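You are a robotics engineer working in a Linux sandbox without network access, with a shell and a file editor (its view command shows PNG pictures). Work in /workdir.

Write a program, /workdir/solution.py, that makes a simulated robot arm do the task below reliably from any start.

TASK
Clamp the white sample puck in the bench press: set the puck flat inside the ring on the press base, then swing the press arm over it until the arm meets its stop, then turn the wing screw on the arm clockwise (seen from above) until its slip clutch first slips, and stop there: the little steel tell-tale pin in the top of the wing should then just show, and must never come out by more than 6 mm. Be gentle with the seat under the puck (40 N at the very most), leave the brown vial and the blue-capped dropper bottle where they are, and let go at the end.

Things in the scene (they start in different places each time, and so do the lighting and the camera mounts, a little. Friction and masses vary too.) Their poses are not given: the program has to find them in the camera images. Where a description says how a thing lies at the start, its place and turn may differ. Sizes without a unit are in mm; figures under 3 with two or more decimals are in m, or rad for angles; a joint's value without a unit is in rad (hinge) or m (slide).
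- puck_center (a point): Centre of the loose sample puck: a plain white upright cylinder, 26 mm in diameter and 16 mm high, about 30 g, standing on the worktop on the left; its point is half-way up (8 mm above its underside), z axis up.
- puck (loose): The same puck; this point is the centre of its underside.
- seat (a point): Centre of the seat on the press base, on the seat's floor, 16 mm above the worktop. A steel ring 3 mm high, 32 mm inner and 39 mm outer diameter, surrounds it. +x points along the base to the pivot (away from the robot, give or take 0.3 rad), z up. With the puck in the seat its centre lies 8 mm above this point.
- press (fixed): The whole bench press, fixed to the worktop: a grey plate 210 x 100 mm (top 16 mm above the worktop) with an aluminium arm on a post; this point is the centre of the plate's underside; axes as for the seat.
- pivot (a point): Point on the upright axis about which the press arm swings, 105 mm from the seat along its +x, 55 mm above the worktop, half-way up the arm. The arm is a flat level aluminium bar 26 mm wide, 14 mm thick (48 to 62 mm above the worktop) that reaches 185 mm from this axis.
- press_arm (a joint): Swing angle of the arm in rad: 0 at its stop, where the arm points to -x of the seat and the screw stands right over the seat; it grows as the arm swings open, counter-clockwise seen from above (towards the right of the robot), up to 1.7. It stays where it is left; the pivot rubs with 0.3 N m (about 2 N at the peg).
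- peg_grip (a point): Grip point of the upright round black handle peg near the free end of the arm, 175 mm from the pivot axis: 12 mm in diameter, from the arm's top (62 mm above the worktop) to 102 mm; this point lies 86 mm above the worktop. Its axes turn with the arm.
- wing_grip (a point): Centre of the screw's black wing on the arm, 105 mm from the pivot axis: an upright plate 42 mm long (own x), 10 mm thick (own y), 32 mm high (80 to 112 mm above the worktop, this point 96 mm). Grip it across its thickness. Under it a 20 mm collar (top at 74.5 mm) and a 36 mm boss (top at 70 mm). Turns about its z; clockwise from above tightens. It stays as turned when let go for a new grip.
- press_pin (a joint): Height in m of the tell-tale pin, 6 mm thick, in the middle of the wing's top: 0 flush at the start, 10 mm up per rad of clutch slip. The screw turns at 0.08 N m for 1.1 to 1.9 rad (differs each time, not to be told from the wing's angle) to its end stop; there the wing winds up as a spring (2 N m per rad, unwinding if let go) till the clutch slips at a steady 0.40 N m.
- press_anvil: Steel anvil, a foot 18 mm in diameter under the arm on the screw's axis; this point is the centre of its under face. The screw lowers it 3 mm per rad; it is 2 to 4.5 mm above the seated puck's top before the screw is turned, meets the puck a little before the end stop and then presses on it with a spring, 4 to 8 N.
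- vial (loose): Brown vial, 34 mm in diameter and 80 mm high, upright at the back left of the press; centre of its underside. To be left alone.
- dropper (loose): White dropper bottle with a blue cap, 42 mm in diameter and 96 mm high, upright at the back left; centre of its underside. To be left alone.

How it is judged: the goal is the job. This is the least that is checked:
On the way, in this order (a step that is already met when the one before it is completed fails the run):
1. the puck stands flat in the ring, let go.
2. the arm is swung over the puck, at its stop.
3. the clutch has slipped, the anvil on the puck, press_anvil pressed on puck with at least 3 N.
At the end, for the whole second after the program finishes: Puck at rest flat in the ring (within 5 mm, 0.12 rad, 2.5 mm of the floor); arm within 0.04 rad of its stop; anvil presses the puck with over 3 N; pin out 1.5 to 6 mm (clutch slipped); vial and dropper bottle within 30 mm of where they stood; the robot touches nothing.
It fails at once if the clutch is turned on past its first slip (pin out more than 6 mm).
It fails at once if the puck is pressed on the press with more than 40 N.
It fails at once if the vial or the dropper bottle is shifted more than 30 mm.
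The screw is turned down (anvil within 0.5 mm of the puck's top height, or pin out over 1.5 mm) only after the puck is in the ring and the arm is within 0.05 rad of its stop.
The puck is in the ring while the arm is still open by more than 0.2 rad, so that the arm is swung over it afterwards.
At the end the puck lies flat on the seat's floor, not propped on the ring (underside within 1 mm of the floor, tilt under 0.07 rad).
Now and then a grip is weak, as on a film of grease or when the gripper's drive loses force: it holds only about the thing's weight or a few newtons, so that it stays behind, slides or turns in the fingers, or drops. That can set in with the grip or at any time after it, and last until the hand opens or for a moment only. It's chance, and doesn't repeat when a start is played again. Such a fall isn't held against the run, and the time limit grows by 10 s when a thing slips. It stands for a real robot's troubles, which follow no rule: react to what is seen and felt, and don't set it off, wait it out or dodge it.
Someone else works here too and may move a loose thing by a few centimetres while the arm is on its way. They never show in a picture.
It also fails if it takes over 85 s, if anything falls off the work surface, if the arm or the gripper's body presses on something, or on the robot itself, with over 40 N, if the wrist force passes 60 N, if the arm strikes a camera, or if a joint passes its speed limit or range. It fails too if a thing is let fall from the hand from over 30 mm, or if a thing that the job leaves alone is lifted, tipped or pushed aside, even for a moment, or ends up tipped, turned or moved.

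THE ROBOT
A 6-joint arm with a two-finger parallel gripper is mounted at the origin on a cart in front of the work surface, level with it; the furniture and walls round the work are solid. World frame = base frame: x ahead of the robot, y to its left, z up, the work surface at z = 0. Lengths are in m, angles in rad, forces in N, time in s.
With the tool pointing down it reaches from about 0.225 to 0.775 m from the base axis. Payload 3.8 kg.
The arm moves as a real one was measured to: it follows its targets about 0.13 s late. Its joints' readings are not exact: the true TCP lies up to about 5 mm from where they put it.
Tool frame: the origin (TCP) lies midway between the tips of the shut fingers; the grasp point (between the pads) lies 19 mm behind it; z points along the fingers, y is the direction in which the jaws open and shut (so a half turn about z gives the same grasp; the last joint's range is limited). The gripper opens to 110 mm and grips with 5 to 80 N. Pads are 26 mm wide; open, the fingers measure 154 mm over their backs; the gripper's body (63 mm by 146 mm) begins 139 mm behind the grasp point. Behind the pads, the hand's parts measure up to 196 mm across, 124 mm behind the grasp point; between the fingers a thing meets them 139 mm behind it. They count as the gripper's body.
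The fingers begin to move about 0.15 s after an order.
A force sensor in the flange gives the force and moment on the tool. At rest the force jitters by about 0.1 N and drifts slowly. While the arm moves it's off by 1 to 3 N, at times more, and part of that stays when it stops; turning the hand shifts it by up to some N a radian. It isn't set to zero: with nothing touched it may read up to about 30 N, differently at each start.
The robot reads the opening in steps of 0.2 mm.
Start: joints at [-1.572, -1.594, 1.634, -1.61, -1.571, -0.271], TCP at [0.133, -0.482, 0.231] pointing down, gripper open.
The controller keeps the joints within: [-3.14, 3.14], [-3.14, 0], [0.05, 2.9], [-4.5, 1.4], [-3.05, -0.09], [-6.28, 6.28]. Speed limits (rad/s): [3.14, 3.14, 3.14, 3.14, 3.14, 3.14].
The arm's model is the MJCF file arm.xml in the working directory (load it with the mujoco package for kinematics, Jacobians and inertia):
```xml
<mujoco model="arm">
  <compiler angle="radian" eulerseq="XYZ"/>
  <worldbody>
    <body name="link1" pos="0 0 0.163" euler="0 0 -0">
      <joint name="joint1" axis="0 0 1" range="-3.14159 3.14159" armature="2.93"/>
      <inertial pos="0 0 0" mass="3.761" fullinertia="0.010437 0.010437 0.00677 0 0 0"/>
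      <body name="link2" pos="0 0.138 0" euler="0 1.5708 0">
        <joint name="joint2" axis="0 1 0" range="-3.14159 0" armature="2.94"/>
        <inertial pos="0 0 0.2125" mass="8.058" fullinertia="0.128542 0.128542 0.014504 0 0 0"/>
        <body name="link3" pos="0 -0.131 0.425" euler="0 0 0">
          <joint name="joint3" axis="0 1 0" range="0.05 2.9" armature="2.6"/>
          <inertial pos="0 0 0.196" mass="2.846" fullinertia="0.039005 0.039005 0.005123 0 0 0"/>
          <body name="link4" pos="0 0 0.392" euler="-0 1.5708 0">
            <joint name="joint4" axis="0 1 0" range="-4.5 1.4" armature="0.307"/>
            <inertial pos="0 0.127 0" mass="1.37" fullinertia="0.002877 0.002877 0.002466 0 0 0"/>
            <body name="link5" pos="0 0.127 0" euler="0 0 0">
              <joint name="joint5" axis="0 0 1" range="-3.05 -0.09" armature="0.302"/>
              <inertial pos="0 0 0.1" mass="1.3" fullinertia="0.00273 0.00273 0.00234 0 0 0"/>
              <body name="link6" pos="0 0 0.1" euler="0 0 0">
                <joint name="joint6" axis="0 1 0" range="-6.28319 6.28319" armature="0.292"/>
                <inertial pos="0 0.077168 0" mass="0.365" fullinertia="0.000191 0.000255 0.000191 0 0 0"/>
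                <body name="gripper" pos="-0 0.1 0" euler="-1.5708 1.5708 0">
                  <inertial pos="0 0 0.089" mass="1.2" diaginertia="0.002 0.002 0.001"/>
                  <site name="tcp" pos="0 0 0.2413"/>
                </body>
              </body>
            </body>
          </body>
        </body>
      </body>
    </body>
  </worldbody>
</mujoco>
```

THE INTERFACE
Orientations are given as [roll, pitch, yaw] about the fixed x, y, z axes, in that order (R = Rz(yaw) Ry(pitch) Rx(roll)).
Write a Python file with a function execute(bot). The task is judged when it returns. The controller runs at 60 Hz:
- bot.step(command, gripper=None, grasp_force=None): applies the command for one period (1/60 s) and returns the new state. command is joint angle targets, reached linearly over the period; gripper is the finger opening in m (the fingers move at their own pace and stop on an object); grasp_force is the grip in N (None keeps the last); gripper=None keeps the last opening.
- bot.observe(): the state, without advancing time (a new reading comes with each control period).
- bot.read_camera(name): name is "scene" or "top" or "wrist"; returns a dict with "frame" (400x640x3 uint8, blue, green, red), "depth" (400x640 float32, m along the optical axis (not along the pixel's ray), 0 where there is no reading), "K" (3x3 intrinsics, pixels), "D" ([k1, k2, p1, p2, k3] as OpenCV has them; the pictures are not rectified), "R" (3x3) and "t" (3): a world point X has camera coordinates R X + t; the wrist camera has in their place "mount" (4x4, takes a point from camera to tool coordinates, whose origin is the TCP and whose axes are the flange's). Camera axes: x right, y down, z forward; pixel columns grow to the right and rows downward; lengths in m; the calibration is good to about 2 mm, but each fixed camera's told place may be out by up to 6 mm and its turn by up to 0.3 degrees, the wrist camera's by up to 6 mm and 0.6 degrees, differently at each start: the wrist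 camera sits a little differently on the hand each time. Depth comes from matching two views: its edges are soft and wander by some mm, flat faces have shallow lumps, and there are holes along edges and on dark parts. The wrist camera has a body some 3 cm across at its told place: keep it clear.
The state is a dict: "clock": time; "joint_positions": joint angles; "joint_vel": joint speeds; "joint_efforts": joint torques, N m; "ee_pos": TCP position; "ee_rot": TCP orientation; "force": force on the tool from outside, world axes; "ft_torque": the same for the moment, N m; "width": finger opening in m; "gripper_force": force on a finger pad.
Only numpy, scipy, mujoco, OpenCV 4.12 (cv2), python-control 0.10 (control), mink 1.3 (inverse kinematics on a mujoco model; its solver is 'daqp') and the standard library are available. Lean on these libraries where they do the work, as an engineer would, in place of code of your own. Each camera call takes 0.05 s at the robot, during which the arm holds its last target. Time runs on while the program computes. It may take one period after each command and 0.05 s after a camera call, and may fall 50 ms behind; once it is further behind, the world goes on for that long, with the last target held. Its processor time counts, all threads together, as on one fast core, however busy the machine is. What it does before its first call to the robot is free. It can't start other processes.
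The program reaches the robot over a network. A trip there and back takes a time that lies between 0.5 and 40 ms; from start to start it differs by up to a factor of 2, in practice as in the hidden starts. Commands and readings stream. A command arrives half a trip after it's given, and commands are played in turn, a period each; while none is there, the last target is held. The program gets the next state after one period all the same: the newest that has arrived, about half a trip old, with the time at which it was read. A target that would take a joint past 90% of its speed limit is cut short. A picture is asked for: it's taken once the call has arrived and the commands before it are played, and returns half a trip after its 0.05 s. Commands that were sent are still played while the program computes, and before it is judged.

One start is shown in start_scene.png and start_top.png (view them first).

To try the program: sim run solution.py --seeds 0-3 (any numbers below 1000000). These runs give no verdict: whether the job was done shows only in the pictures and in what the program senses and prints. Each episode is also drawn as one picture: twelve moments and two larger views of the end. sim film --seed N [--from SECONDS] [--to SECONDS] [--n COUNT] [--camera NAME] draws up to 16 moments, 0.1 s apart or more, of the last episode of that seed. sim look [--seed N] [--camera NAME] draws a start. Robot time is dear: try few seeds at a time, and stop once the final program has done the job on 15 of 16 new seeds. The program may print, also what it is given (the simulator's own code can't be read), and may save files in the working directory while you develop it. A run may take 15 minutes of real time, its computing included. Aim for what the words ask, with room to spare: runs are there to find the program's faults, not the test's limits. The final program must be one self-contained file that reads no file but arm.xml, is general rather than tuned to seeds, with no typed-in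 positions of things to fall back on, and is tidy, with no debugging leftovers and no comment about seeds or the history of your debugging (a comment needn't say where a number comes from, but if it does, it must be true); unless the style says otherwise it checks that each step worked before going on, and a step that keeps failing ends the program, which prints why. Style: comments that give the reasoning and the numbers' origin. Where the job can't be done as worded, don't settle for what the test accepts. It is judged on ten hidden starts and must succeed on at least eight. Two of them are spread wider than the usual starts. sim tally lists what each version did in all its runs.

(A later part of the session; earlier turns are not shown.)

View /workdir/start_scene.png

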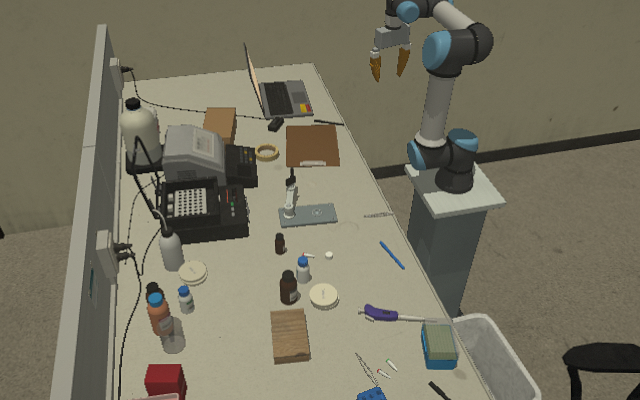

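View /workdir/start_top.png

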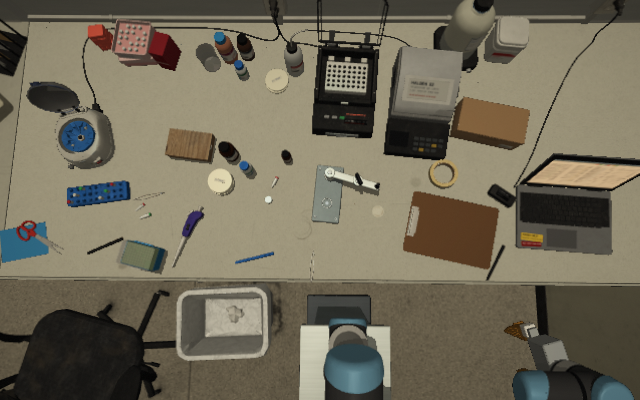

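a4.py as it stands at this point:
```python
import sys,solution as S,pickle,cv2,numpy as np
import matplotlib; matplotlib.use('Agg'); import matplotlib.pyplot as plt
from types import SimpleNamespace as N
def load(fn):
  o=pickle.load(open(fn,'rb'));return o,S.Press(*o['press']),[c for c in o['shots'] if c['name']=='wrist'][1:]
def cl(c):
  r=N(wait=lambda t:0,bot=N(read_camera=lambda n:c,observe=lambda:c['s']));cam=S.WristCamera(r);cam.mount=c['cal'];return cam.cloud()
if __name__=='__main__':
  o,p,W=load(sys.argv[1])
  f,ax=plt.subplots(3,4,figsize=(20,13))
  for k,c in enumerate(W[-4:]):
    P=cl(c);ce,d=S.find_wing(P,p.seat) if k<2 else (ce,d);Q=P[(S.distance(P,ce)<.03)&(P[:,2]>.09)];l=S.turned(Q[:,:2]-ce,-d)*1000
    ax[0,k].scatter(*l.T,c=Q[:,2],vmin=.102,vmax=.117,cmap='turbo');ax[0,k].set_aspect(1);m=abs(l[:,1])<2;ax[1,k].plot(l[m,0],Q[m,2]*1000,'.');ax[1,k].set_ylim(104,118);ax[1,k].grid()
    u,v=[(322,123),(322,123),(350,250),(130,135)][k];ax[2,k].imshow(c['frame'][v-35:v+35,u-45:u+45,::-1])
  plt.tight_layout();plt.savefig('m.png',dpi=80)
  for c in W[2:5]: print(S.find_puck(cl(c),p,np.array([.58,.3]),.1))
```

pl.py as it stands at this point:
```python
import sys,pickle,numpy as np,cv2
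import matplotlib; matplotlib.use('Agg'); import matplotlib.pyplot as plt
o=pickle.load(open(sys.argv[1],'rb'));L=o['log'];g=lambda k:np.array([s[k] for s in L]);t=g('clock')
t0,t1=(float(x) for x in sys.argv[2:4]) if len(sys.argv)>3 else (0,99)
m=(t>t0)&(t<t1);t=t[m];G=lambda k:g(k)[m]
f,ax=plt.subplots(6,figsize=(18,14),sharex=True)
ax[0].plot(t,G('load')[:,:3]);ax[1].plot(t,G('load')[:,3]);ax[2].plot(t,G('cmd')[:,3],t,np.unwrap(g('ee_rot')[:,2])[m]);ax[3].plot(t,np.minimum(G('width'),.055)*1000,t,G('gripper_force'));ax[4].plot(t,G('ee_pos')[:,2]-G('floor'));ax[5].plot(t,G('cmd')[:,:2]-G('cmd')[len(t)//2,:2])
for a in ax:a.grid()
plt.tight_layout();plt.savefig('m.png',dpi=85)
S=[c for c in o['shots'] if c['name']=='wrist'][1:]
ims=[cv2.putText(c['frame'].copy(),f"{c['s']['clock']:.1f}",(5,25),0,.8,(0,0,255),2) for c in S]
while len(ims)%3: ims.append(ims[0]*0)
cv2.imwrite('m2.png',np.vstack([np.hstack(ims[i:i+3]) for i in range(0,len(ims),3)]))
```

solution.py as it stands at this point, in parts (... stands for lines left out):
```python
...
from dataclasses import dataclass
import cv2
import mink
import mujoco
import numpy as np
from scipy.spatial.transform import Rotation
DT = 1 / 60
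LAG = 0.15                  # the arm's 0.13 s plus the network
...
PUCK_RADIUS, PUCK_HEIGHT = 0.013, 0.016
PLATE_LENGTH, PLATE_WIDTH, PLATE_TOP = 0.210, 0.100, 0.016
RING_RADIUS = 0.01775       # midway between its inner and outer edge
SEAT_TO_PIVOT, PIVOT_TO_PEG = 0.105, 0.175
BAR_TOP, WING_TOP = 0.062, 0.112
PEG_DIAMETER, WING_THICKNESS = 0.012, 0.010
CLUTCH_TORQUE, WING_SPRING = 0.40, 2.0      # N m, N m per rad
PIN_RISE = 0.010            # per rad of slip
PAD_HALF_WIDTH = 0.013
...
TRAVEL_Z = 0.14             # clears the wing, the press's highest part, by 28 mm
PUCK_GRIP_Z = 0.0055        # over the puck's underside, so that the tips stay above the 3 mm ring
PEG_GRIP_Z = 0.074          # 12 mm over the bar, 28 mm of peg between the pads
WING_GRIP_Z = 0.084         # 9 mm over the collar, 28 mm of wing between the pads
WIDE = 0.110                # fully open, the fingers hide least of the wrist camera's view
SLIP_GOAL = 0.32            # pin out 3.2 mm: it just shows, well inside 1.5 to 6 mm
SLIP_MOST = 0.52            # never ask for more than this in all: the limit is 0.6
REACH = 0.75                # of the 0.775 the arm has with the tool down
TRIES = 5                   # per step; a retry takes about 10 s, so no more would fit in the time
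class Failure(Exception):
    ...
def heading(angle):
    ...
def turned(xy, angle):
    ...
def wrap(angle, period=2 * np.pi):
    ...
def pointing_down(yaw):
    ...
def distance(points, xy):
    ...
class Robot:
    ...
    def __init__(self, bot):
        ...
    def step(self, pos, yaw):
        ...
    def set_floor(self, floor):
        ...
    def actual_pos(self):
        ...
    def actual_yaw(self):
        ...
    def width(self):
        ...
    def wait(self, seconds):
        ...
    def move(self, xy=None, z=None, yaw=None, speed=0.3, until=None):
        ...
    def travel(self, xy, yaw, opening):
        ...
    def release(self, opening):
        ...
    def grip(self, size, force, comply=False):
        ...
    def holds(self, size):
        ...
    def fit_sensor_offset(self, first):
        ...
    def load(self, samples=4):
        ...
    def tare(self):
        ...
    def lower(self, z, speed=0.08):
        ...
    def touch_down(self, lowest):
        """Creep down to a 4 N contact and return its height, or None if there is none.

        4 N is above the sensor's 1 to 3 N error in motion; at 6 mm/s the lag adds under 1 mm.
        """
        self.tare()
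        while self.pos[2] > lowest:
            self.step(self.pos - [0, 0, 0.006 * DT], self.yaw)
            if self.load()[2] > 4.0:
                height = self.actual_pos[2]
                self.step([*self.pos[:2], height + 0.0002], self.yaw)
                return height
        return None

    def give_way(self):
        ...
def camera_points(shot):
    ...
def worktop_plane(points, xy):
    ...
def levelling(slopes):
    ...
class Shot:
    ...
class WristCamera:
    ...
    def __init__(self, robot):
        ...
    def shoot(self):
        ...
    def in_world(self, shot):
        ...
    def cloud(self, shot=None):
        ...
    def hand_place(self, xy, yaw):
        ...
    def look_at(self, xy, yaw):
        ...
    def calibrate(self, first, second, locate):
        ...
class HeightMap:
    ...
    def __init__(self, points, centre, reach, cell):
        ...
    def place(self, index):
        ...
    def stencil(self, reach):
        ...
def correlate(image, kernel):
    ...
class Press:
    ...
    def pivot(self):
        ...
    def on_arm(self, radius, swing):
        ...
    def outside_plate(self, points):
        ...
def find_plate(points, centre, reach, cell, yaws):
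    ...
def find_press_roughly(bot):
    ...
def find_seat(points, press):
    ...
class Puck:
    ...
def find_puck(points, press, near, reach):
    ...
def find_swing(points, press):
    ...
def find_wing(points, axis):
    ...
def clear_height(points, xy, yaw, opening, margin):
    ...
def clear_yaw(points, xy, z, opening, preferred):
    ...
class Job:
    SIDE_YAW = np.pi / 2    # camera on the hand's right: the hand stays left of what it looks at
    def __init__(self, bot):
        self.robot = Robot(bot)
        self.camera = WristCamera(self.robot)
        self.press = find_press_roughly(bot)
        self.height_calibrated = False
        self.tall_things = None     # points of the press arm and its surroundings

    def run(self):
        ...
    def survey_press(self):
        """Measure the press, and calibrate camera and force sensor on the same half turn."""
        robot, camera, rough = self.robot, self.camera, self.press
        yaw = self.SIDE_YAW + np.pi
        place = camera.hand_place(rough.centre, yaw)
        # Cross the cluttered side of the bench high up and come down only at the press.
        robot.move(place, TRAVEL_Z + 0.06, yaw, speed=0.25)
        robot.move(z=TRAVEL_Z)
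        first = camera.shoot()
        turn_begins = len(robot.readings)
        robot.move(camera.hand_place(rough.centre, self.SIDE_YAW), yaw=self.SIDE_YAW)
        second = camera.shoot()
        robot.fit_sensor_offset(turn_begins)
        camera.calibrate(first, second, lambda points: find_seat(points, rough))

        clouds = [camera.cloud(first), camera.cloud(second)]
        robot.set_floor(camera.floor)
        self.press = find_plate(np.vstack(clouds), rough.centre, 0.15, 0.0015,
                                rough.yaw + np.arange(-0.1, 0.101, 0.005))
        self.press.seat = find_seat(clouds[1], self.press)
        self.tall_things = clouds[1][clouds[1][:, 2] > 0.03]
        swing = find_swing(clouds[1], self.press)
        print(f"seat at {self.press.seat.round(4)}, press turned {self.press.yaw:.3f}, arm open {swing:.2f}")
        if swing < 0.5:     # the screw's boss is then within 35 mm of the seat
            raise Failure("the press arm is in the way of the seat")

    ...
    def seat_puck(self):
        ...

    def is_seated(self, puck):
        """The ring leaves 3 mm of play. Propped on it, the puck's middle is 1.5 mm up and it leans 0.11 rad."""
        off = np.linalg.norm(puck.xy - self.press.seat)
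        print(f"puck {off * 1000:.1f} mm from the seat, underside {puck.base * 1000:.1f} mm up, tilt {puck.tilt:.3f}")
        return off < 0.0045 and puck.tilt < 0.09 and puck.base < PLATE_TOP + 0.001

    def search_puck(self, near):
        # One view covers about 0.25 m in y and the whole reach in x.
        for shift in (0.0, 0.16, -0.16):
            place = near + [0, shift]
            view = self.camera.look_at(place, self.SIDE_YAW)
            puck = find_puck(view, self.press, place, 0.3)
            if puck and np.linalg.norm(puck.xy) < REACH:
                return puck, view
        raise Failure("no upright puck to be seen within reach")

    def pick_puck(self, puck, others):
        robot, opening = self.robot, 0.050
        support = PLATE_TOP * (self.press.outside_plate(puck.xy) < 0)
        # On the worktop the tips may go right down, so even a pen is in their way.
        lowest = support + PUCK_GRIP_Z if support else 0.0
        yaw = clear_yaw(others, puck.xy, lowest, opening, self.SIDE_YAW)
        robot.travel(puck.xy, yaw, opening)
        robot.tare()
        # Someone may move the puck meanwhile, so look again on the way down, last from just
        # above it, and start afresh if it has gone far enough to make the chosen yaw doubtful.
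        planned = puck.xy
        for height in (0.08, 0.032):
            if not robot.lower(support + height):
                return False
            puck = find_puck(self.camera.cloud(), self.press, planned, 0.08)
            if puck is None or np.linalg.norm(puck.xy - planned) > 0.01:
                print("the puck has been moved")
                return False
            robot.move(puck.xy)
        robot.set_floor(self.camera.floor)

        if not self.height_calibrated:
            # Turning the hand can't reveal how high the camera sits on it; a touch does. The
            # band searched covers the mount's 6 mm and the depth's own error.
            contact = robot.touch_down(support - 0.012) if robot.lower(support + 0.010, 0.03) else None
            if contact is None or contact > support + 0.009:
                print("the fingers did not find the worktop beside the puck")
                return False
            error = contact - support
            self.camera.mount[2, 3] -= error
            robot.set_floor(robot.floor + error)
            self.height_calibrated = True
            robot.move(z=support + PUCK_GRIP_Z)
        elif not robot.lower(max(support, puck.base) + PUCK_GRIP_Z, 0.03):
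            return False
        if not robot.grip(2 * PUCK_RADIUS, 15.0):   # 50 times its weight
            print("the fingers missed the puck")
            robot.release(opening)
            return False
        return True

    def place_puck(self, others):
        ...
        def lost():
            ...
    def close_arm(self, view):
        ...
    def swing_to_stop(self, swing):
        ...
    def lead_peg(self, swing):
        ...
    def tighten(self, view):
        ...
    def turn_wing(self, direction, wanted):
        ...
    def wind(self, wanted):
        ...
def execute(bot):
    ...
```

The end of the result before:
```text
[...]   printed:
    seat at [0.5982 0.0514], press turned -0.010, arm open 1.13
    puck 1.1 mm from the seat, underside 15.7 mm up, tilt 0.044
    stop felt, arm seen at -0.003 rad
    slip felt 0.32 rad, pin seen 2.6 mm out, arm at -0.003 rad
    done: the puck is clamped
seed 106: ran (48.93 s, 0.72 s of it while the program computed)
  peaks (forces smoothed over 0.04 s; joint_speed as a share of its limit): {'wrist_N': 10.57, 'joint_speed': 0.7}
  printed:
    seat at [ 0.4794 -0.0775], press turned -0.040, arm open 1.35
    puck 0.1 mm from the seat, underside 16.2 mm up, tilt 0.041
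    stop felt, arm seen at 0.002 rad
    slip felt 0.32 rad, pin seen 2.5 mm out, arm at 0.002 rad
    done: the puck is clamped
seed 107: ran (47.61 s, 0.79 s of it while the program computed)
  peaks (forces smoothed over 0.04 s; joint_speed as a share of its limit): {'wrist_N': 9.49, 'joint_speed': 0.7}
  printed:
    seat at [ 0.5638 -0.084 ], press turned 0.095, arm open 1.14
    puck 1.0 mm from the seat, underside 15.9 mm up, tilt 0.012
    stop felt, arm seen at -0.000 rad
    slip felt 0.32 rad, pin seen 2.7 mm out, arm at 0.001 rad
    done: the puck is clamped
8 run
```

```bash
cd /workdir; sim run solution.py --seeds 108-115; sim tally
```

```text
seed 108: ran (47.33 s, 1.02 s of it while the program computed)
  peaks (forces smoothed over 0.04 s; joint_speed as a share of its limit): {'wrist_N': 8.43, 'joint_speed': 0.71}; upsets: ['puck was moved 27 mm at 8.4 s']
  printed:
    seat at [ 0.5258 -0.0516], press turned -0.090, arm open 1.05
    puck 0.4 mm from the seat, underside 16.1 mm up, tilt 0.030
    stop felt, arm seen at 0.004 rad
    slip felt 0.32 rad, pin seen 2.3 mm out, arm at 0.005 rad
    done: the puck is clamped
seed 109: ran (49.71 s, 1.41 s of it while the program computed)
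  peaks (forces smoothed over 0.04 s; joint_speed as a share of its limit): {'wrist_N': 8.36, 'joint_speed': 0.7}
  printed:
    seat at [0.6103 0.0206], press turned -0.100, arm open 1.20
    puck 2.8 mm from the seat, underside 16.0 mm up, tilt 0.023
    stop felt, arm seen at 0.007 rad
    slip felt 0.32 rad, pin seen 2.6 mm out, arm at 0.008 rad
    done: the puck is clamped
seed 110: ran (45.64 s, 1.15 s of it while the program computed)
  peaks (forces smoothed over 0.04 s; joint_speed as a share of its limit): {'wrist_N': 8.67, 'joint_speed': 0.71}
  printed:
    seat at [0.5779 0.0813], press turned -0.010, arm open 1.05
    puck 1.6 mm from the seat, underside 15.8 mm up, tilt 0.039
    stop felt, arm seen at 0.001 rad
    slip felt 0.32 rad, pin seen 2.5 mm out, arm at 0.001 rad
    done: the puck is clamped
seed 111: ran (12.86 s, 1.08 s of it while the program computed)
  peaks (forces smoothed over 0.04 s; joint_speed as a share of its limit): {'wrist_N': 2.1, 'joint_speed': 0.7}
  printed:
    seat at [ 0.4563 -0.1304], press turned 0.060, arm open 1.27
    stopped: no upright puck to be seen within reach
seed 112: ran (46.08 s, 1.06 s of it while the program computed)
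  peaks (forces smoothed over 0.04 s; joint_speed as a share of its limit): {'wrist_N': 9.98, 'joint_speed': 0.71}
  printed:
    seat at [0.5104 0.066 ], press turned -0.230, arm open 1.00
    puck 0.6 mm from the seat, underside 16.1 mm up, tilt 0.037
    stop felt, arm seen at -0.001 rad
    slip felt 0.32 rad, pin seen 3.0 mm out, arm at -0.003 rad
    done: the puck is clamped
seed 113: ran (45.27 s, 1.22 s of it while the program computed)
  peaks (forces smoothed over 0.04 s; joint_speed as a share of its limit): {'wrist_N': 9.44, 'joint_speed': 0.7}
  printed:
    seat at [ 0.564  -0.1202], press turned 0.035, arm open 1.16
    puck 1.2 mm from the seat, underside 16.2 mm up, tilt 0.048
    stop felt, arm seen at -0.001 rad
    slip felt 0.32 rad, pin seen 3.0 mm out, arm at -0.004 rad
    done: the puck is clamped
seed 114: ran (44.95 s, 0.91 s of it while the program computed)
  peaks (forces smoothed over 0.04 s; joint_speed as a share of its limit): {'wrist_N': 10.65, 'joint_speed': 0.7}
  printed:
    seat at [ 0.5269 -0.1351], press turned 0.075, arm open 1.19
    puck 1.2 mm from the seat, underside 16.1 mm up, tilt 0.010
    stop felt, arm seen at 0.000 rad
    slip felt 0.32 rad, pin seen 2.9 mm out, arm at -0.002 rad
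    done: the puck is clamped
seed 115: ran (45.78 s, 0.82 s of it while the program computed)
  peaks (forces smoothed over 0.04 s; joint_speed as a share of its limit): {'wrist_N': 9.41, 'joint_speed': 0.71}
  printed:
    seat at [ 0.4397 -0.0321], press turned 0.120, arm open 0.96
    puck 0.5 mm from the seat, underside 16.0 mm up, tilt 0.018
    stop felt, arm seen at 0.001 rad
    slip felt 0.32 rad, pin seen 2.5 mm out, arm at -0.002 rad
    done: the puck is clamped
seed 108 drawn, picture: /workdir/pics/film_43_108.png
seed 109 drawn, picture: /workdir/pics/film_43_109.png
seed 110 drawn, picture: /workdir/pics/film_43_110.png
seed 111 drawn, picture: /workdir/pics/film_43_111.png
seed 112 drawn, picture: /workdir/pics/film_43_112.png
seed 113 drawn, picture: /workdir/pics/film_43_113.png
seed 114 drawn, picture: /workdir/pics/film_43_114.png
seed 115 drawn, picture: /workdir/pics/film_43_115.png
8 run
version 1, p0.py: 1 runs, on seeds 0; peak wrist force 0 N, highest fall 0 mm, largest shift of a thing to be left alone 0 mm
version 2, p1.py: 1 runs, on seeds 0; peak wrist force 2 N, highest fall 0 mm, largest shift of a thing to be left alone 0 mm
version 3, p0.py: 9 runs, on seeds 1-9; peak wrist force 0 N, highest fall 0 mm, largest shift of a thing to be left alone 0 mm
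version 4, dev.py: 1 runs, on seeds 0; peak wrist force 12 N, highest fall 0 mm, largest shift of a thing to be left alone 0 mm
version 5, dev.py: 12 runs, on seeds 1-12; peak wrist force 10 N, highest fall 0 mm, largest shift of a thing to be left alone 0 mm
version 6, f1.py: 1 runs, on seeds 13; peak wrist force 10 N, highest fall 3 mm, largest shift of a thing to be left alone 0 mm
version 7, f2.py: 1 runs, on seeds 14; peak wrist force 8 N, highest fall 5 mm, largest shift of a thing to be left alone 0 mm
version 8, f3.py: 1 runs, on seeds 15; peak wrist force 8 N, highest fall 0 mm, largest shift of a thing to be left alone 0 mm
version 9, solution.py as it stands: 16 runs, on seeds 100-115; peak wrist force 11 N, highest fall 0 mm, largest shift of a thing to be left alone 0 mm
```

View /workdir/pics/film_43_111.png

View /workdir/pics/film_43_109.png

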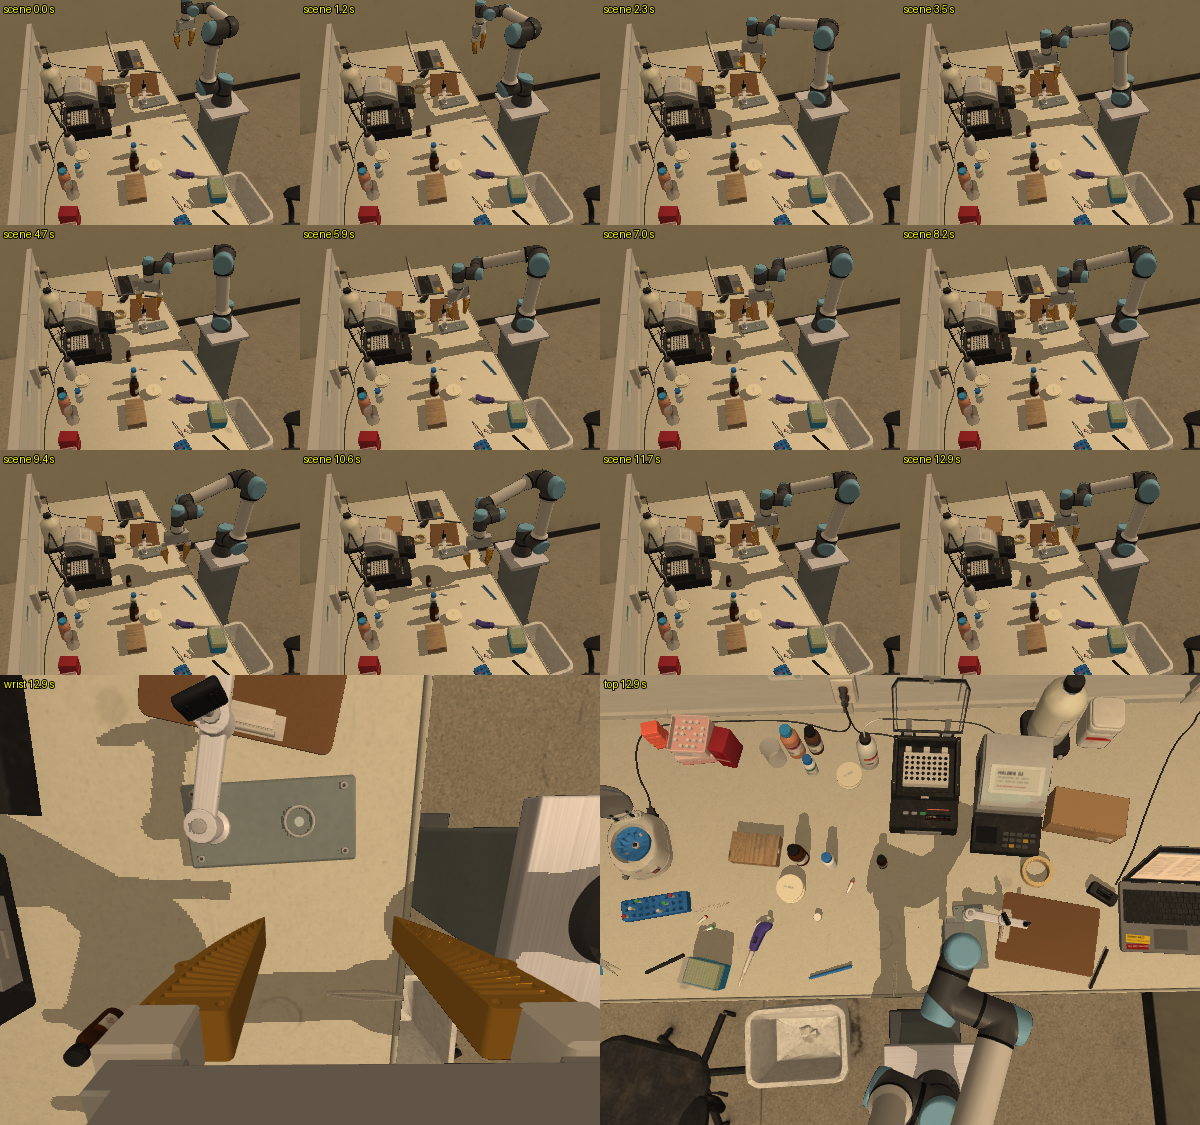

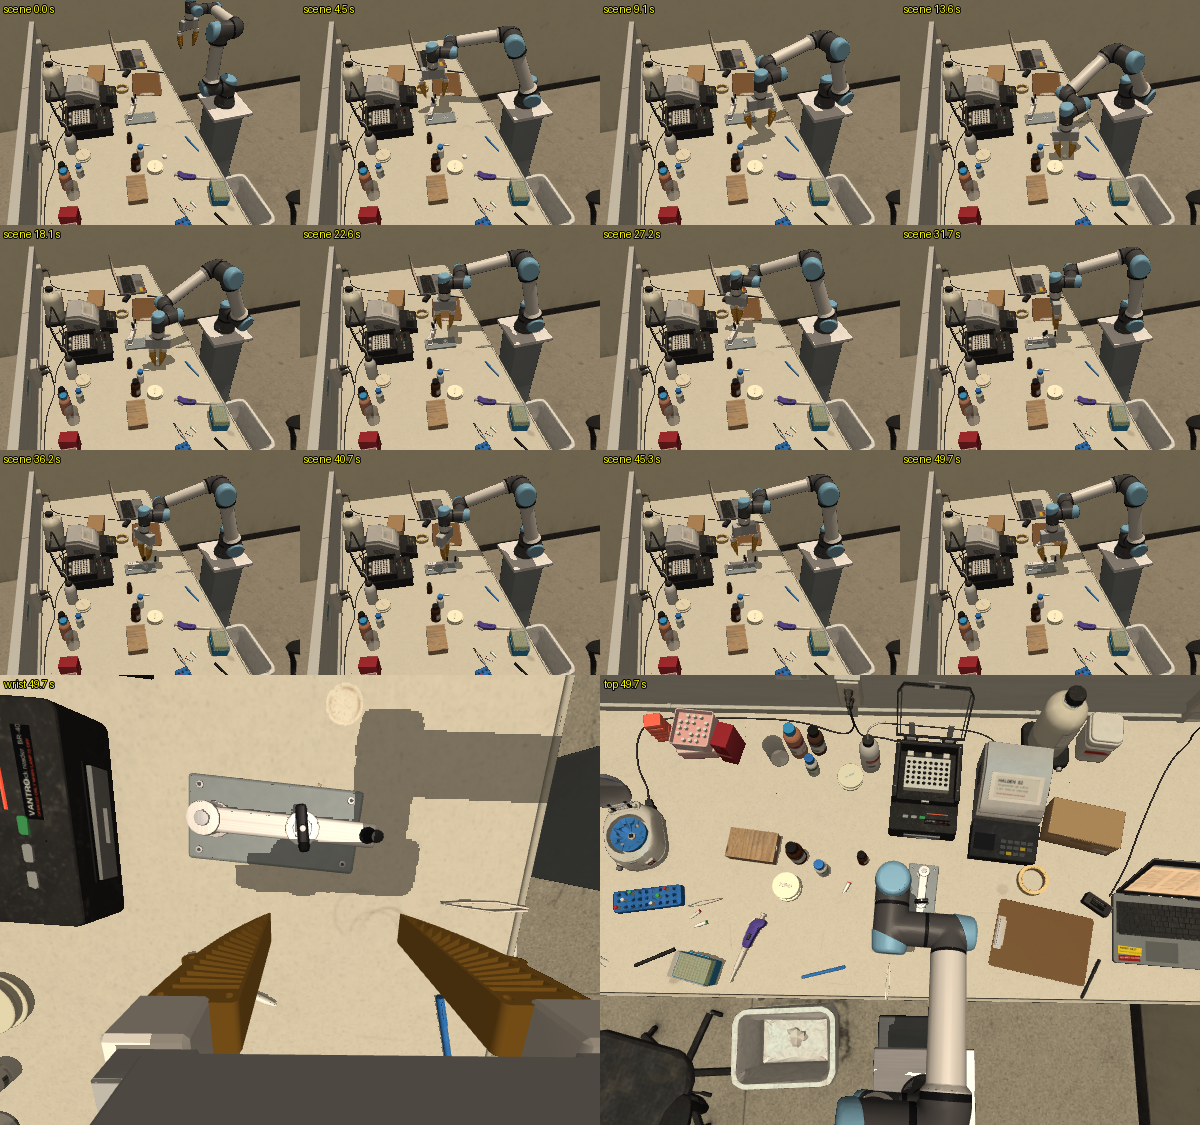

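```bash
cd /workdir; python - <<'E'
s=open('solution.py').read()
def rep(a,b):
    global s
    assert s.count(a)==1,a
    s=s.replace(a,b)
i=s.index("    def search_puck");j=s.index("    def pick_puck")
s=s[:i]+'''    def search_puck(self, near):
        """Look at a place, then on to the left as far as the arm reaches, then to its right."""
        # One view covers about 0.25 m in y and the whole reach in x, so 0.16 m steps overlap.
        for shift in (0.0, 0.16, 0.32, 0.48, -0.16):
            puck, view = self.look_for_puck(near + [0, shift])
            if puck and abs(puck.xy[1] - near[1] - shift) > 0.06:
                # At the rim of the view, the fingers or the picture's edge may hide its neighbours.
                puck, view = self.look_for_puck(puck.xy)
            if puck:
                return puck, view
        raise Failure("no upright puck to be seen within reach")

    def look_for_puck(self, place):
        view = self.camera.look_at(place, self.SIDE_YAW)
        self.note_tall_things(view)
        puck = find_puck(view, self.press, place, 0.3)
        return (puck if puck and np.linalg.norm(puck.xy) < REACH else None), view

    def note_tall_things(self, view):
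        """Remember obstacles from view to view: all that is taller than the puck on the ring, 35 mm."""
        self.tall_things = np.vstack([self.tall_things, view[view[:, 2] > 0.04][::2]])

'''+s[j:]
rep("        self.tall_things = None     # points of the press arm and its surroundings\n","        self.tall_things = np.empty((0, 3))\n")
rep("self.tall_things = clouds[1][clouds[1][:, 2] > 0.03]","self.note_tall_things(clouds[1])")
open('solution.py','w').write(s)
E
cat solution.py harness.py > dev.py; sim run dev.py --seeds 109,111 | grep -v drawn
```

```text
seed 109: ran (50.82 s, 1.3 s of it while the program computed)
  peaks (forces smoothed over 0.04 s; joint_speed as a share of its limit): {'wrist_N': 8.36, 'joint_speed': 0.7}
  printed:
    [7.6] seat at [0.6103 0.0206], press turned -0.100, arm open 1.20
    [24.2] puck 2.2 mm from the seat, underside 15.9 mm up, tilt 0.015
    [34.3] stop felt, arm seen at 0.007 rad
    [49.4] slip felt 0.32 rad, pin seen 2.5 mm out, arm at 0.008 rad
    [49.4] done: the puck is clamped
    d/r_17411376.pk
seed 111: ran (51.46 s, 1.24 s of it while the program computed)
  peaks (forces smoothed over 0.04 s; joint_speed as a share of its limit): {'wrist_N': 13.14, 'joint_speed': 0.7}
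  printed:
    [7.6] seat at [ 0.4563 -0.1303], press turned 0.060, arm open 1.27
    [24.0] no firm contact at the seat: the puck may have slid in the fingers
    [26.1] puck 0.6 mm from the seat, underside 15.9 mm up, tilt 0.022
    [36.4] stop felt, arm seen at -0.003 rad
    [50.0] slip felt 0.32 rad, pin seen 3.0 mm out, arm at -0.003 rad
    [50.0] done: the puck is clamped
    d/r_17412929.pk
2 run
```

```bash
cd /workdir; python - <<'E'
from a4 import *
import glob
for fn in sorted(glob.glob('d/r_*')):
  o,p,W=load(fn);L=o['log'];g=lambda k:np.array([s[k] for s in L])
  z=g('ee_pos')[:,2]-g('floor');op=g('op');i=np.nonzero((op[:-1]==0)&(op[1:]==.04)&(z[1:]<.026))[0][0];t=g('clock')[i]
  c=[c for c in W if c['s']['clock']>t][0];v=cl(c);k=S.find_puck(v,p,p.seat,.1)
  ss=[]
  for w in W[:2]:
    w=dict(w,cal=c['cal']);ss.append(S.find_seat(cl(w),p)-p.seat)
  print(fn,'yaw',g('cmd')[i,3].round(2),'off',((k.xy-p.seat)*1e3).round(1),'ring',(np.array(ss)*1e3).round(1).ravel(),'maxF',abs(g('load')[500:,:3]).max(0).round(1),'at',g('clock')[500:][abs(g('load')[500:,:3]).max(1).argmax()].round(1))
E
python pl.py d/r_17412929.pk 15 50
```

View /workdir/m.png

```text
d/r_16034981.pk yaw 1.57 off [-0.2 -1.3] ring [-0.2 -0.1 -0.   0. ] maxF [12.4 10.8  8.6] at 23.7
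d/r_16315317.pk yaw 1.57 off [-0.2 -1.1] ring [ 0.   0.1 -0.   0. ] maxF [4.5 8.6 8.4] at 28.8
d/r_16315681.pk yaw 1.57 off [-0.3 -0.8] ring [ 0. -0. -0. -0.] maxF [3.8 9.  8.7] at 30.3
d/r_16316203.pk yaw 1.57 off [-0.6 -1.1] ring [-0.2 -0.   0.  -0. ] maxF [ 4.6 10.7 10.9] at 19.3
d/r_16319023.pk yaw 1.57 off [-0.1 -0.6] ring [0. 0. 0. 0.] maxF [ 4.6 10.2  9.9] at 29.9
d/r_16405373.pk yaw 1.57 off [-0.5 -1. ] ring [-0.   0.1 -0.  -0. ] maxF [4.8 9.6 8.5] at 28.9
d/r_16406820.pk yaw 1.57 off [-0.6 -1.4] ring [-0. -0.  0. -0.] maxF [ 5.3  9.5 11.7] at 19.2
d/r_16406827.pk yaw 1.57 off [-1.2 -0.8] ring [ 0.1  0.1  0.  -0. ] maxF [4.4 9.3 8.7] at 29.6
d/r_16407166.pk yaw 1.57 off [-0.6 -0.4] ring [-0.  -0.1 -0.  -0. ] maxF [ 5.1 10.1  9.1] at 31.6
d/r_16470355.pk yaw 1.57 off [-0.5 -1.5] ring [ 0.1 -0.1  0.   0. ] maxF [5.7 9.7 9.4] at 30.0
d/r_16477845.pk yaw 1.57 off [-0.6 -1.2] ring [-0.1  0.1  0.   0. ] maxF [3.9 9.  8.3] at 30.4
d/r_16478314.pk yaw 1.57 off [-0.4  0.2] ring [-0.1  0.1  0.  -0. ] maxF [5.2 9.6 7.2] at 30.0
d/r_16482798.pk yaw 1.57 off [-0.8 -0.6] ring [ 0.1  0.  -0.   0. ] maxF [4.9 9.3 9.5] at 20.1
d/r_16615835.pk yaw 1.57 off [-0.1 -0.6] ring [-0.   0.2 -0.  -0. ] maxF [ 3.8 10.9  7.5] at 36.6
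d/r_16718105.pk yaw 1.57 off [-0.1 -0.7] ring [ 0.  0. -0.  0.] maxF [4.3 8.6 9.5] at 27.8
d/r_16820165.pk yaw 1.57 off [3.3 4.1] ring [-0.1  0.  -0.  -0. ] maxF [4.3 9.3 6.7] at 38.8
d/r_17411376.pk yaw 1.31 off [-2.  -0.9] ring [-0.1 -0.1 -0.  -0. ] maxF [ 4.5 10.   8.9] at 31.5
d/r_17412929.pk yaw 1.57 off [ 0.6 -0.3] ring [ 0. -0.  0.  0.] maxF [ 7.2 10.  13.1] at 24.2
```

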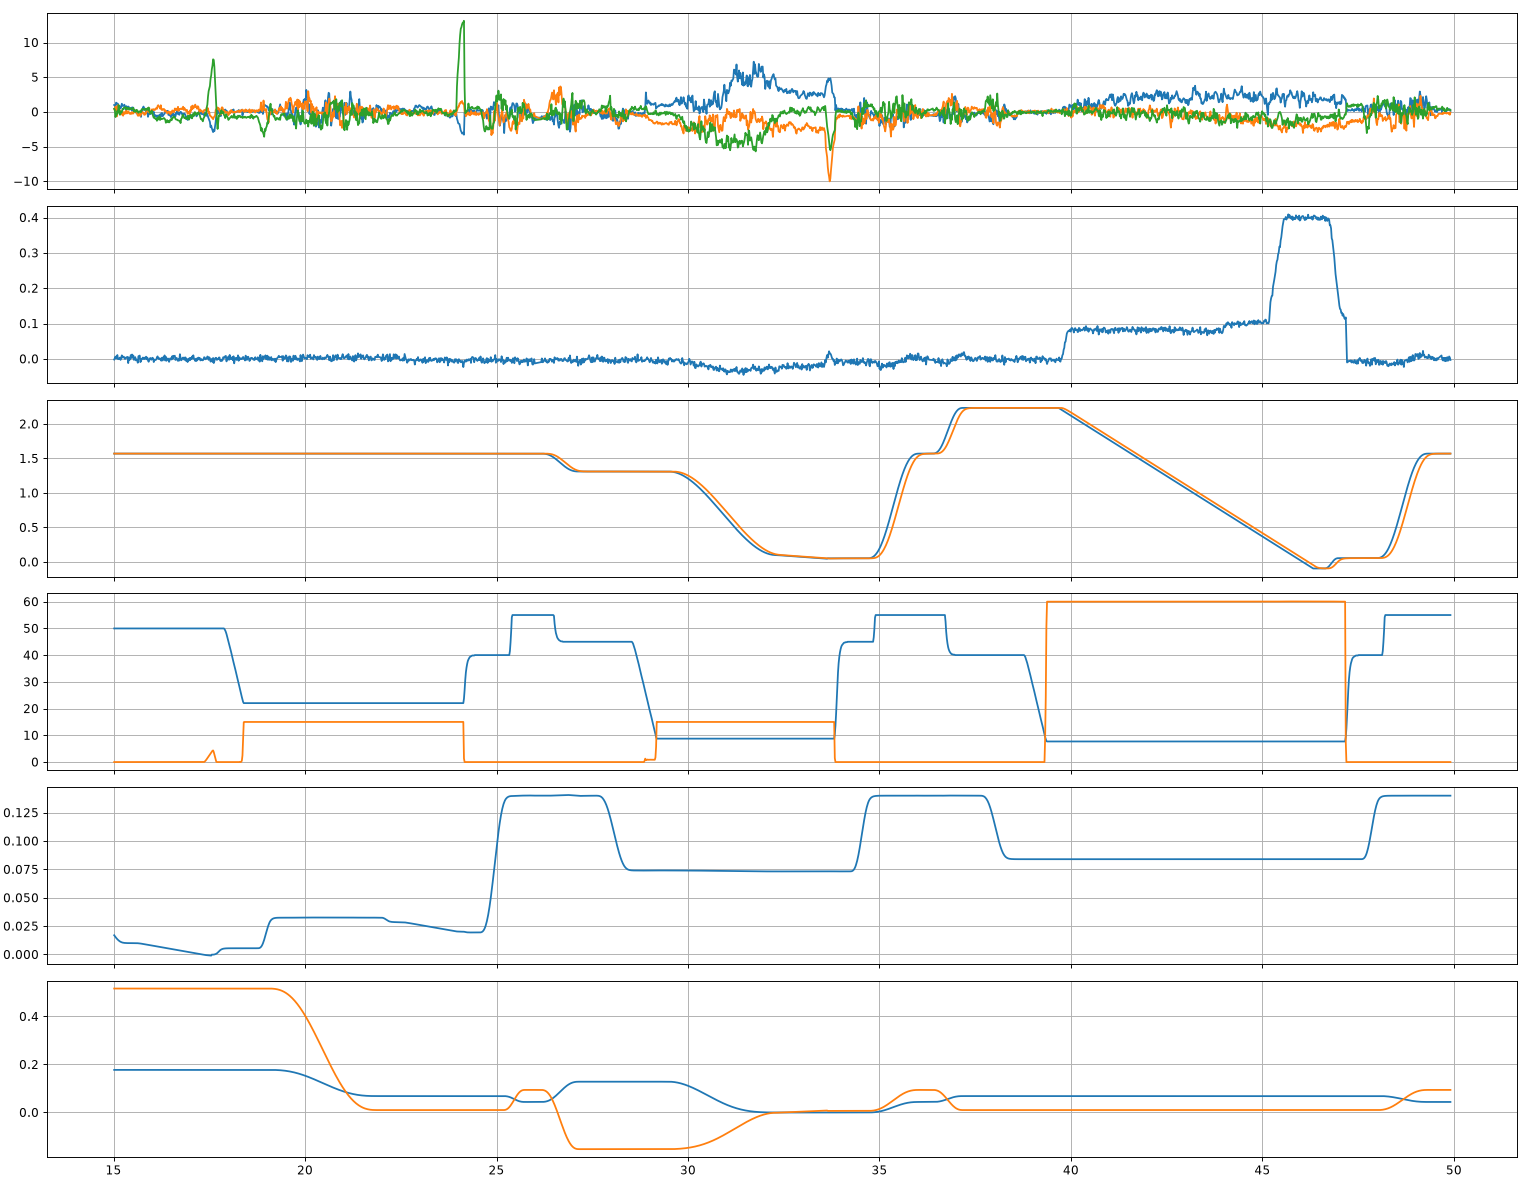

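```bash
cd /workdir; python - <<'E'
s=open('solution.py').read()
a="""        while self.pos[2] > lowest:
            self.step(self.pos - [0, 0, 0.006 * DT], self.yaw)
"""
b="""        # The watch goes on after the last target, until the lagging hand has got there too.
        for z in np.r_[np.arange(self.pos[2], lowest, -0.006 * DT), np.full(round(2 * LAG / DT), lowest)]:
            self.step([*self.pos[:2], z], self.yaw)
"""
assert a in s;open('solution.py','w').write(s.replace(a,b))
E
sim run solution.py --seeds 200-215 | grep -v drawn; sim tally | tail -1
```

```text
seed 200: ran (45.55 s, 1.47 s of it while the program computed)
  peaks (forces smoothed over 0.04 s; joint_speed as a share of its limit): {'wrist_N': 9.65, 'joint_speed': 0.7}
  printed:
    seat at [0.6006 0.0269], press turned -0.160, arm open 1.19
    puck 1.2 mm from the seat, underside 15.7 mm up, tilt 0.031
    stop felt, arm seen at 0.002 rad
    slip felt 0.32 rad, pin seen 2.8 mm out, arm at 0.001 rad
    done: the puck is clamped
seed 201: ran (47.11 s, 1.5 s of it while the program computed)
  peaks (forces smoothed over 0.04 s; joint_speed as a share of its limit): {'wrist_N': 9.72, 'joint_speed': 0.71}
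  printed:
    seat at [0.5013 0.0332], press turned 0.010, arm open 1.24
    puck 1.0 mm from the seat, underside 15.8 mm up, tilt 0.039
    stop felt, arm seen at 0.000 rad
    slip felt 0.32 rad, pin seen 2.8 mm out, arm at 0.001 rad
    done: the puck is clamped
seed 202: ran (45.57 s, 1.58 s of it while the program computed)
  peaks (forces smoothed over 0.04 s; joint_speed as a share of its limit): {'wrist_N': 9.99, 'joint_speed': 0.71}
  printed:
    seat at [0.4746 0.0113], press turned 0.070, arm open 1.08
    puck 0.3 mm from the seat, underside 16.1 mm up, tilt 0.071
    stop felt, arm seen at 0.000 rad
    slip felt 0.32 rad, pin seen 2.7 mm out, arm at -0.002 rad
    done: the puck is clamped
seed 203: ran (43.48 s, 1.22 s of it while the program computed)
  peaks (forces smoothed over 0.04 s; joint_speed as a share of its limit): {'wrist_N': 8.77, 'joint_speed': 0.71}; upsets: ['puck was moved 23 mm at 6.4 s']
  printed:
    seat at [0.5521 0.0677], press turned -0.145, arm open 1.10
    puck 1.6 mm from the seat, underside 15.9 mm up, tilt 0.042
    stop felt, arm seen at 0.003 rad
    slip felt 0.32 rad, pin seen 2.6 mm out, arm at 0.002 rad
    done: the puck is clamped
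seed 204: ran (47.62 s, 1.31 s of it while the program computed)
  peaks (forces smoothed over 0.04 s; joint_speed as a share of its limit): {'wrist_N': 8.27, 'joint_speed': 0.71}
  printed:
    seat at [0.521  0.1036], press turned -0.135, arm open 0.98
    puck 0.7 mm from the seat, underside 16.2 mm up, tilt 0.031
    stop felt, arm seen at -0.000 rad
    slip felt 0.32 rad, pin seen 2.7 mm out, arm at -0.001 rad
    done: the puck is clamped
seed 205: ran (49.49 s, 1.12 s of it while the program computed)
  peaks (forces smoothed over 0.04 s; joint_speed as a share of its limit): {'wrist_N': 9.98, 'joint_speed': 0.71}; upsets: ['puck was moved 21 mm at 9.4 s']
  printed:
    seat at [ 0.4458 -0.0615], press turned -0.165, arm open 1.13
    puck 0.6 mm from the seat, underside 15.8 mm up, tilt 0.041
    stop felt, arm seen at 0.006 rad
    slip felt 0.32 rad, pin seen 2.8 mm out, arm at 0.005 rad
    done: the puck is clamped
seed 206: ran (55.93 s, 1.3 s of it while the program computed)
  peaks (forces smoothed over 0.04 s; joint_speed as a share of its limit): {'wrist_N': 8.08, 'joint_speed': 0.71}; upsets: ['puck was moved 22 mm at 8.3 s']
  printed:
    seat at [0.5571 0.0438], press turned -0.090, arm open 1.32
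    the puck slipped out of the fingers
    puck 273.7 mm from the seat, underside 0.0 mm up, tilt 0.024
    puck 0.6 mm from the seat, underside 16.0 mm up, tilt 0.036
    stop felt, arm seen at -0.002 rad
    slip felt 0.32 rad, pin seen 2.7 mm out, arm at -0.002 rad
    done: the puck is clamped
seed 207: ran (55.18 s, 1.2 s of it while the program computed)
  peaks (forces smoothed over 0.04 s; joint_speed as a share of its limit): {'wrist_N': 8.34, 'joint_speed': 0.7}; upsets: ['puck was moved 16 mm at 6.2 s']
  printed:
    seat at [0.598  0.0649], press turned 0.010, arm open 1.28
    the puck slipped out of the fingers
    puck 273.4 mm from the seat, underside -0.0 mm up, tilt 0.045
    puck 0.7 mm from the seat, underside 15.7 mm up, tilt 0.014
    stop felt, arm seen at 0.001 rad
    slip felt 0.32 rad, pin seen 2.8 mm out, arm at 0.003 rad
    done: the puck is clamped
seed 208: ran (45.93 s, 0.68 s of it while the program computed)
  peaks (forces smoothed over 0.04 s; joint_speed as a share of its limit): {'wrist_N': 8.96, 'joint_speed': 0.7}
  printed:
    seat at [ 0.5988 -0.046 ], press turned -0.005, arm open 1.32
    puck 0.4 mm from the seat, underside 15.7 mm up, tilt 0.020
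    stop felt, arm seen at 0.003 rad
    slip felt 0.32 rad, pin seen 2.8 mm out, arm at 0.004 rad
    done: the puck is clamped
seed 209: ran (45.37 s, 0.7 s of it while the program computed)
  peaks (forces smoothed over 0.04 s; joint_speed as a share of its limit): {'wrist_N': 8.59, 'joint_speed': 0.71}
  printed:
    seat at [0.5772 0.1414], press turned -0.235, arm open 1.04
    puck 0.8 mm from the seat, underside 15.9 mm up, tilt 0.029
    stop felt, arm seen at 0.005 rad
    slip felt 0.32 rad, pin seen 2.6 mm out, arm at 0.004 rad
    done: the puck is clamped
seed 210: ran (46.29 s, 0.61 s of it while the program computed)
  peaks (forces smoothed over 0.04 s; joint_speed as a share of its limit): {'wrist_N': 9.99, 'joint_speed': 0.72}; upsets: ['puck was moved 23 mm at 8.9 s']
  printed:
    seat at [ 0.4458 -0.047 ], press turned 0.035, arm open 0.97
    puck 1.6 mm from the seat, underside 15.5 mm up, tilt 0.043
    stop felt, arm seen at 0.000 rad
    slip felt 0.32 rad, pin seen 2.2 mm out, arm at -0.002 rad
    done: the puck is clamped
seed 211: ran (46.71 s, 0.78 s of it while the program computed)
  peaks (forces smoothed over 0.04 s; joint_speed as a share of its limit): {'wrist_N': 10.38, 'joint_speed': 0.7}; upsets: ['puck was moved 22 mm at 8.9 s']
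  printed:
    seat at [ 0.6012 -0.0943], press turned 0.035, arm open 1.09
    puck 0.3 mm from the seat, underside 15.9 mm up, tilt 0.040
    stop felt, arm seen at 0.004 rad
    slip felt 0.32 rad, pin seen 2.4 mm out, arm at 0.005 rad
    done: the puck is clamped
seed 212: ran (45.96 s, 0.78 s of it while the program computed)
  peaks (forces smoothed over 0.04 s; joint_speed as a share of its limit): {'wrist_N': 8.69, 'joint_speed': 0.71}
  printed:
    seat at [ 0.5329 -0.0075], press turned 0.110, arm open 1.05
    puck 1.2 mm from the seat, underside 16.0 mm up, tilt 0.012
    stop felt, arm seen at 0.002 rad
    slip felt 0.32 rad, pin seen 2.8 mm out, arm at 0.002 rad
    done: the puck is clamped
seed 213: ran (46.83 s, 0.76 s of it while the program computed)
  peaks (forces smoothed over 0.04 s; joint_speed as a share of its limit): {'wrist_N': 7.91, 'joint_speed': 0.7}
  printed:
    seat at [0.6117 0.0725], press turned -0.075, arm open 1.12
    puck 0.7 mm from the seat, underside 16.2 mm up, tilt 0.040
    stop felt, arm seen at 0.000 rad
    slip felt 0.32 rad, pin seen 2.7 mm out, arm at 0.001 rad
    done: the puck is clamped
seed 214: ran (46.97 s, 1.02 s of it while the program computed)
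  peaks (forces smoothed over 0.04 s; joint_speed as a share of its limit): {'wrist_N': 9.7, 'joint_speed': 0.7}; upsets: ['puck was moved 24 mm at 9.2 s']
  printed:
    seat at [ 0.5801 -0.0927], press turned 0.160, arm open 1.17
    puck 1.3 mm from the seat, underside 16.0 mm up, tilt 0.022
    stop felt, arm seen at 0.003 rad
    slip felt 0.32 rad, pin seen 2.8 mm out, arm at 0.006 rad
    done: the puck is clamped
seed 215: ran (48.18 s, 1.26 s of it while the program computed)
  peaks (forces smoothed over 0.04 s; joint_speed as a share of its limit): {'wrist_N': 10.17, 'joint_speed': 0.71}; upsets: ['puck was moved 25 mm at 5.8 s']
  printed:
    seat at [0.4984 0.0383], press turned 0.145, arm open 1.17
    puck 0.7 mm from the seat, underside 16.0 mm up, tilt 0.025
    stop felt, arm seen at 0.001 rad
    slip felt 0.32 rad, pin seen 2.7 mm out, arm at -0.000 rad
    done: the puck is clamped
16 run
version 11, solution.py as it stands: 16 runs, on seeds 200-215; peak wrist force 10 N, highest fall 0 mm, largest shift of a thing to be left alone 0 mm
```

```bash
cd /workdir; cp $(ls -t pics/film_*_206.png | head -1) /tmp/last.png; mkdir -p /tmp/dev; mv a?.py p0.py p1.py pl.py v.py base.py dev.py f?.py faults.py harness.py m.png m2.png d /tmp/dev/; rm -rf __pycache__; ls; grep -n -i "seed\|pickle\|open(" solution.py; sim tally | tail -2
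```

View /tmp/last.png

```text
arm.xml
pics
solution.py
start_scene.png
start_top.png
version 10, dev.py: 2 runs, on seeds 109,111; peak wrist force 13 N, highest fall 0 mm, largest shift of a thing to be left alone 0 mm
version 11, solution.py as it stands: 16 runs, on seeds 200-215; peak wrist force 10 N, highest fall 0 mm, largest shift of a thing to be left alone 0 mm
```

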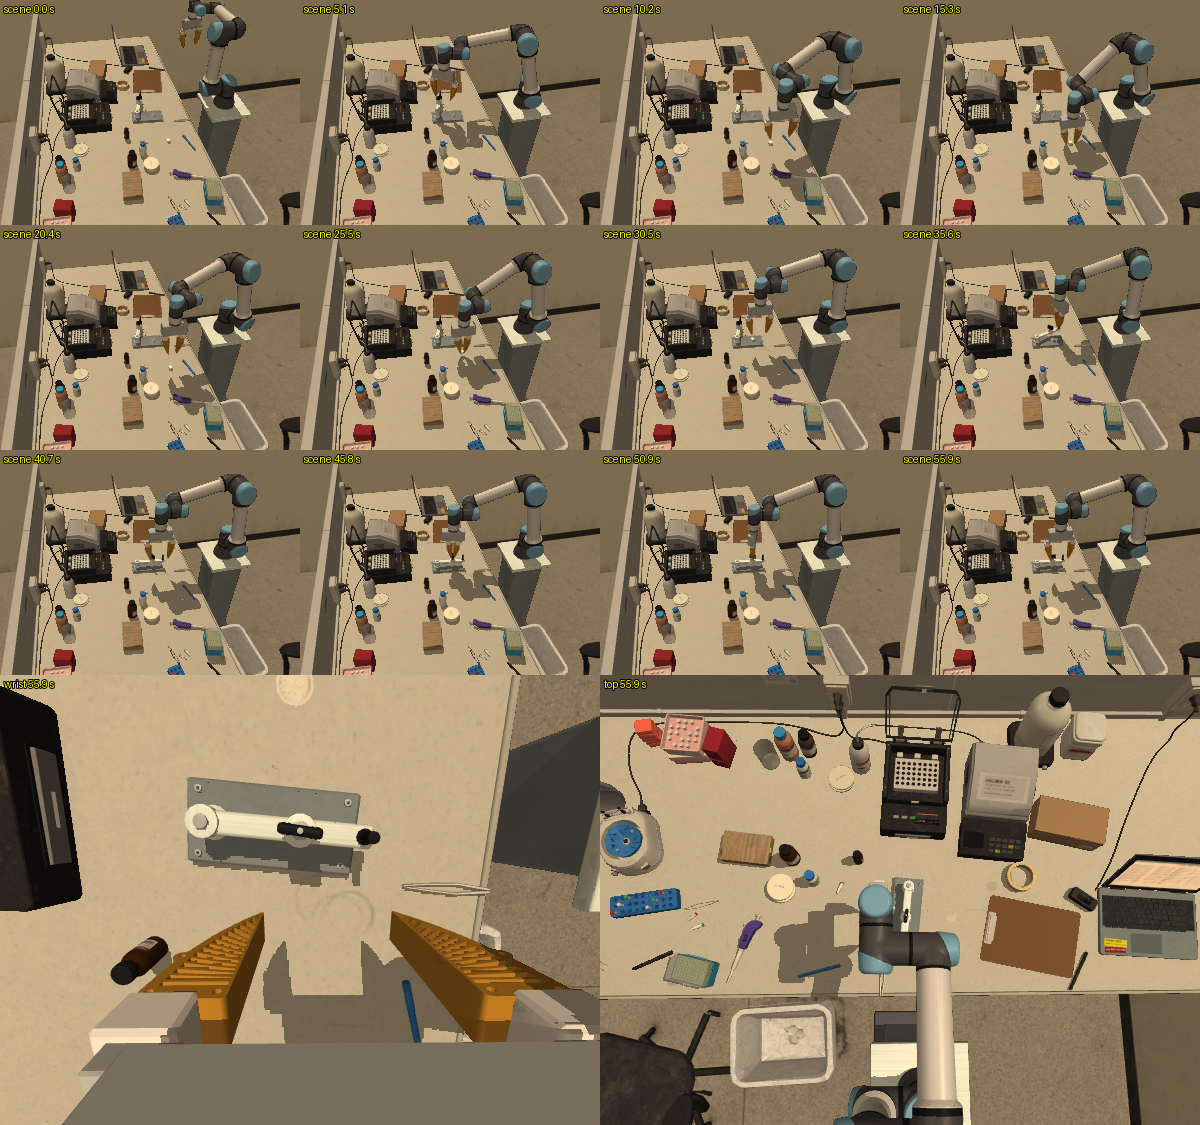

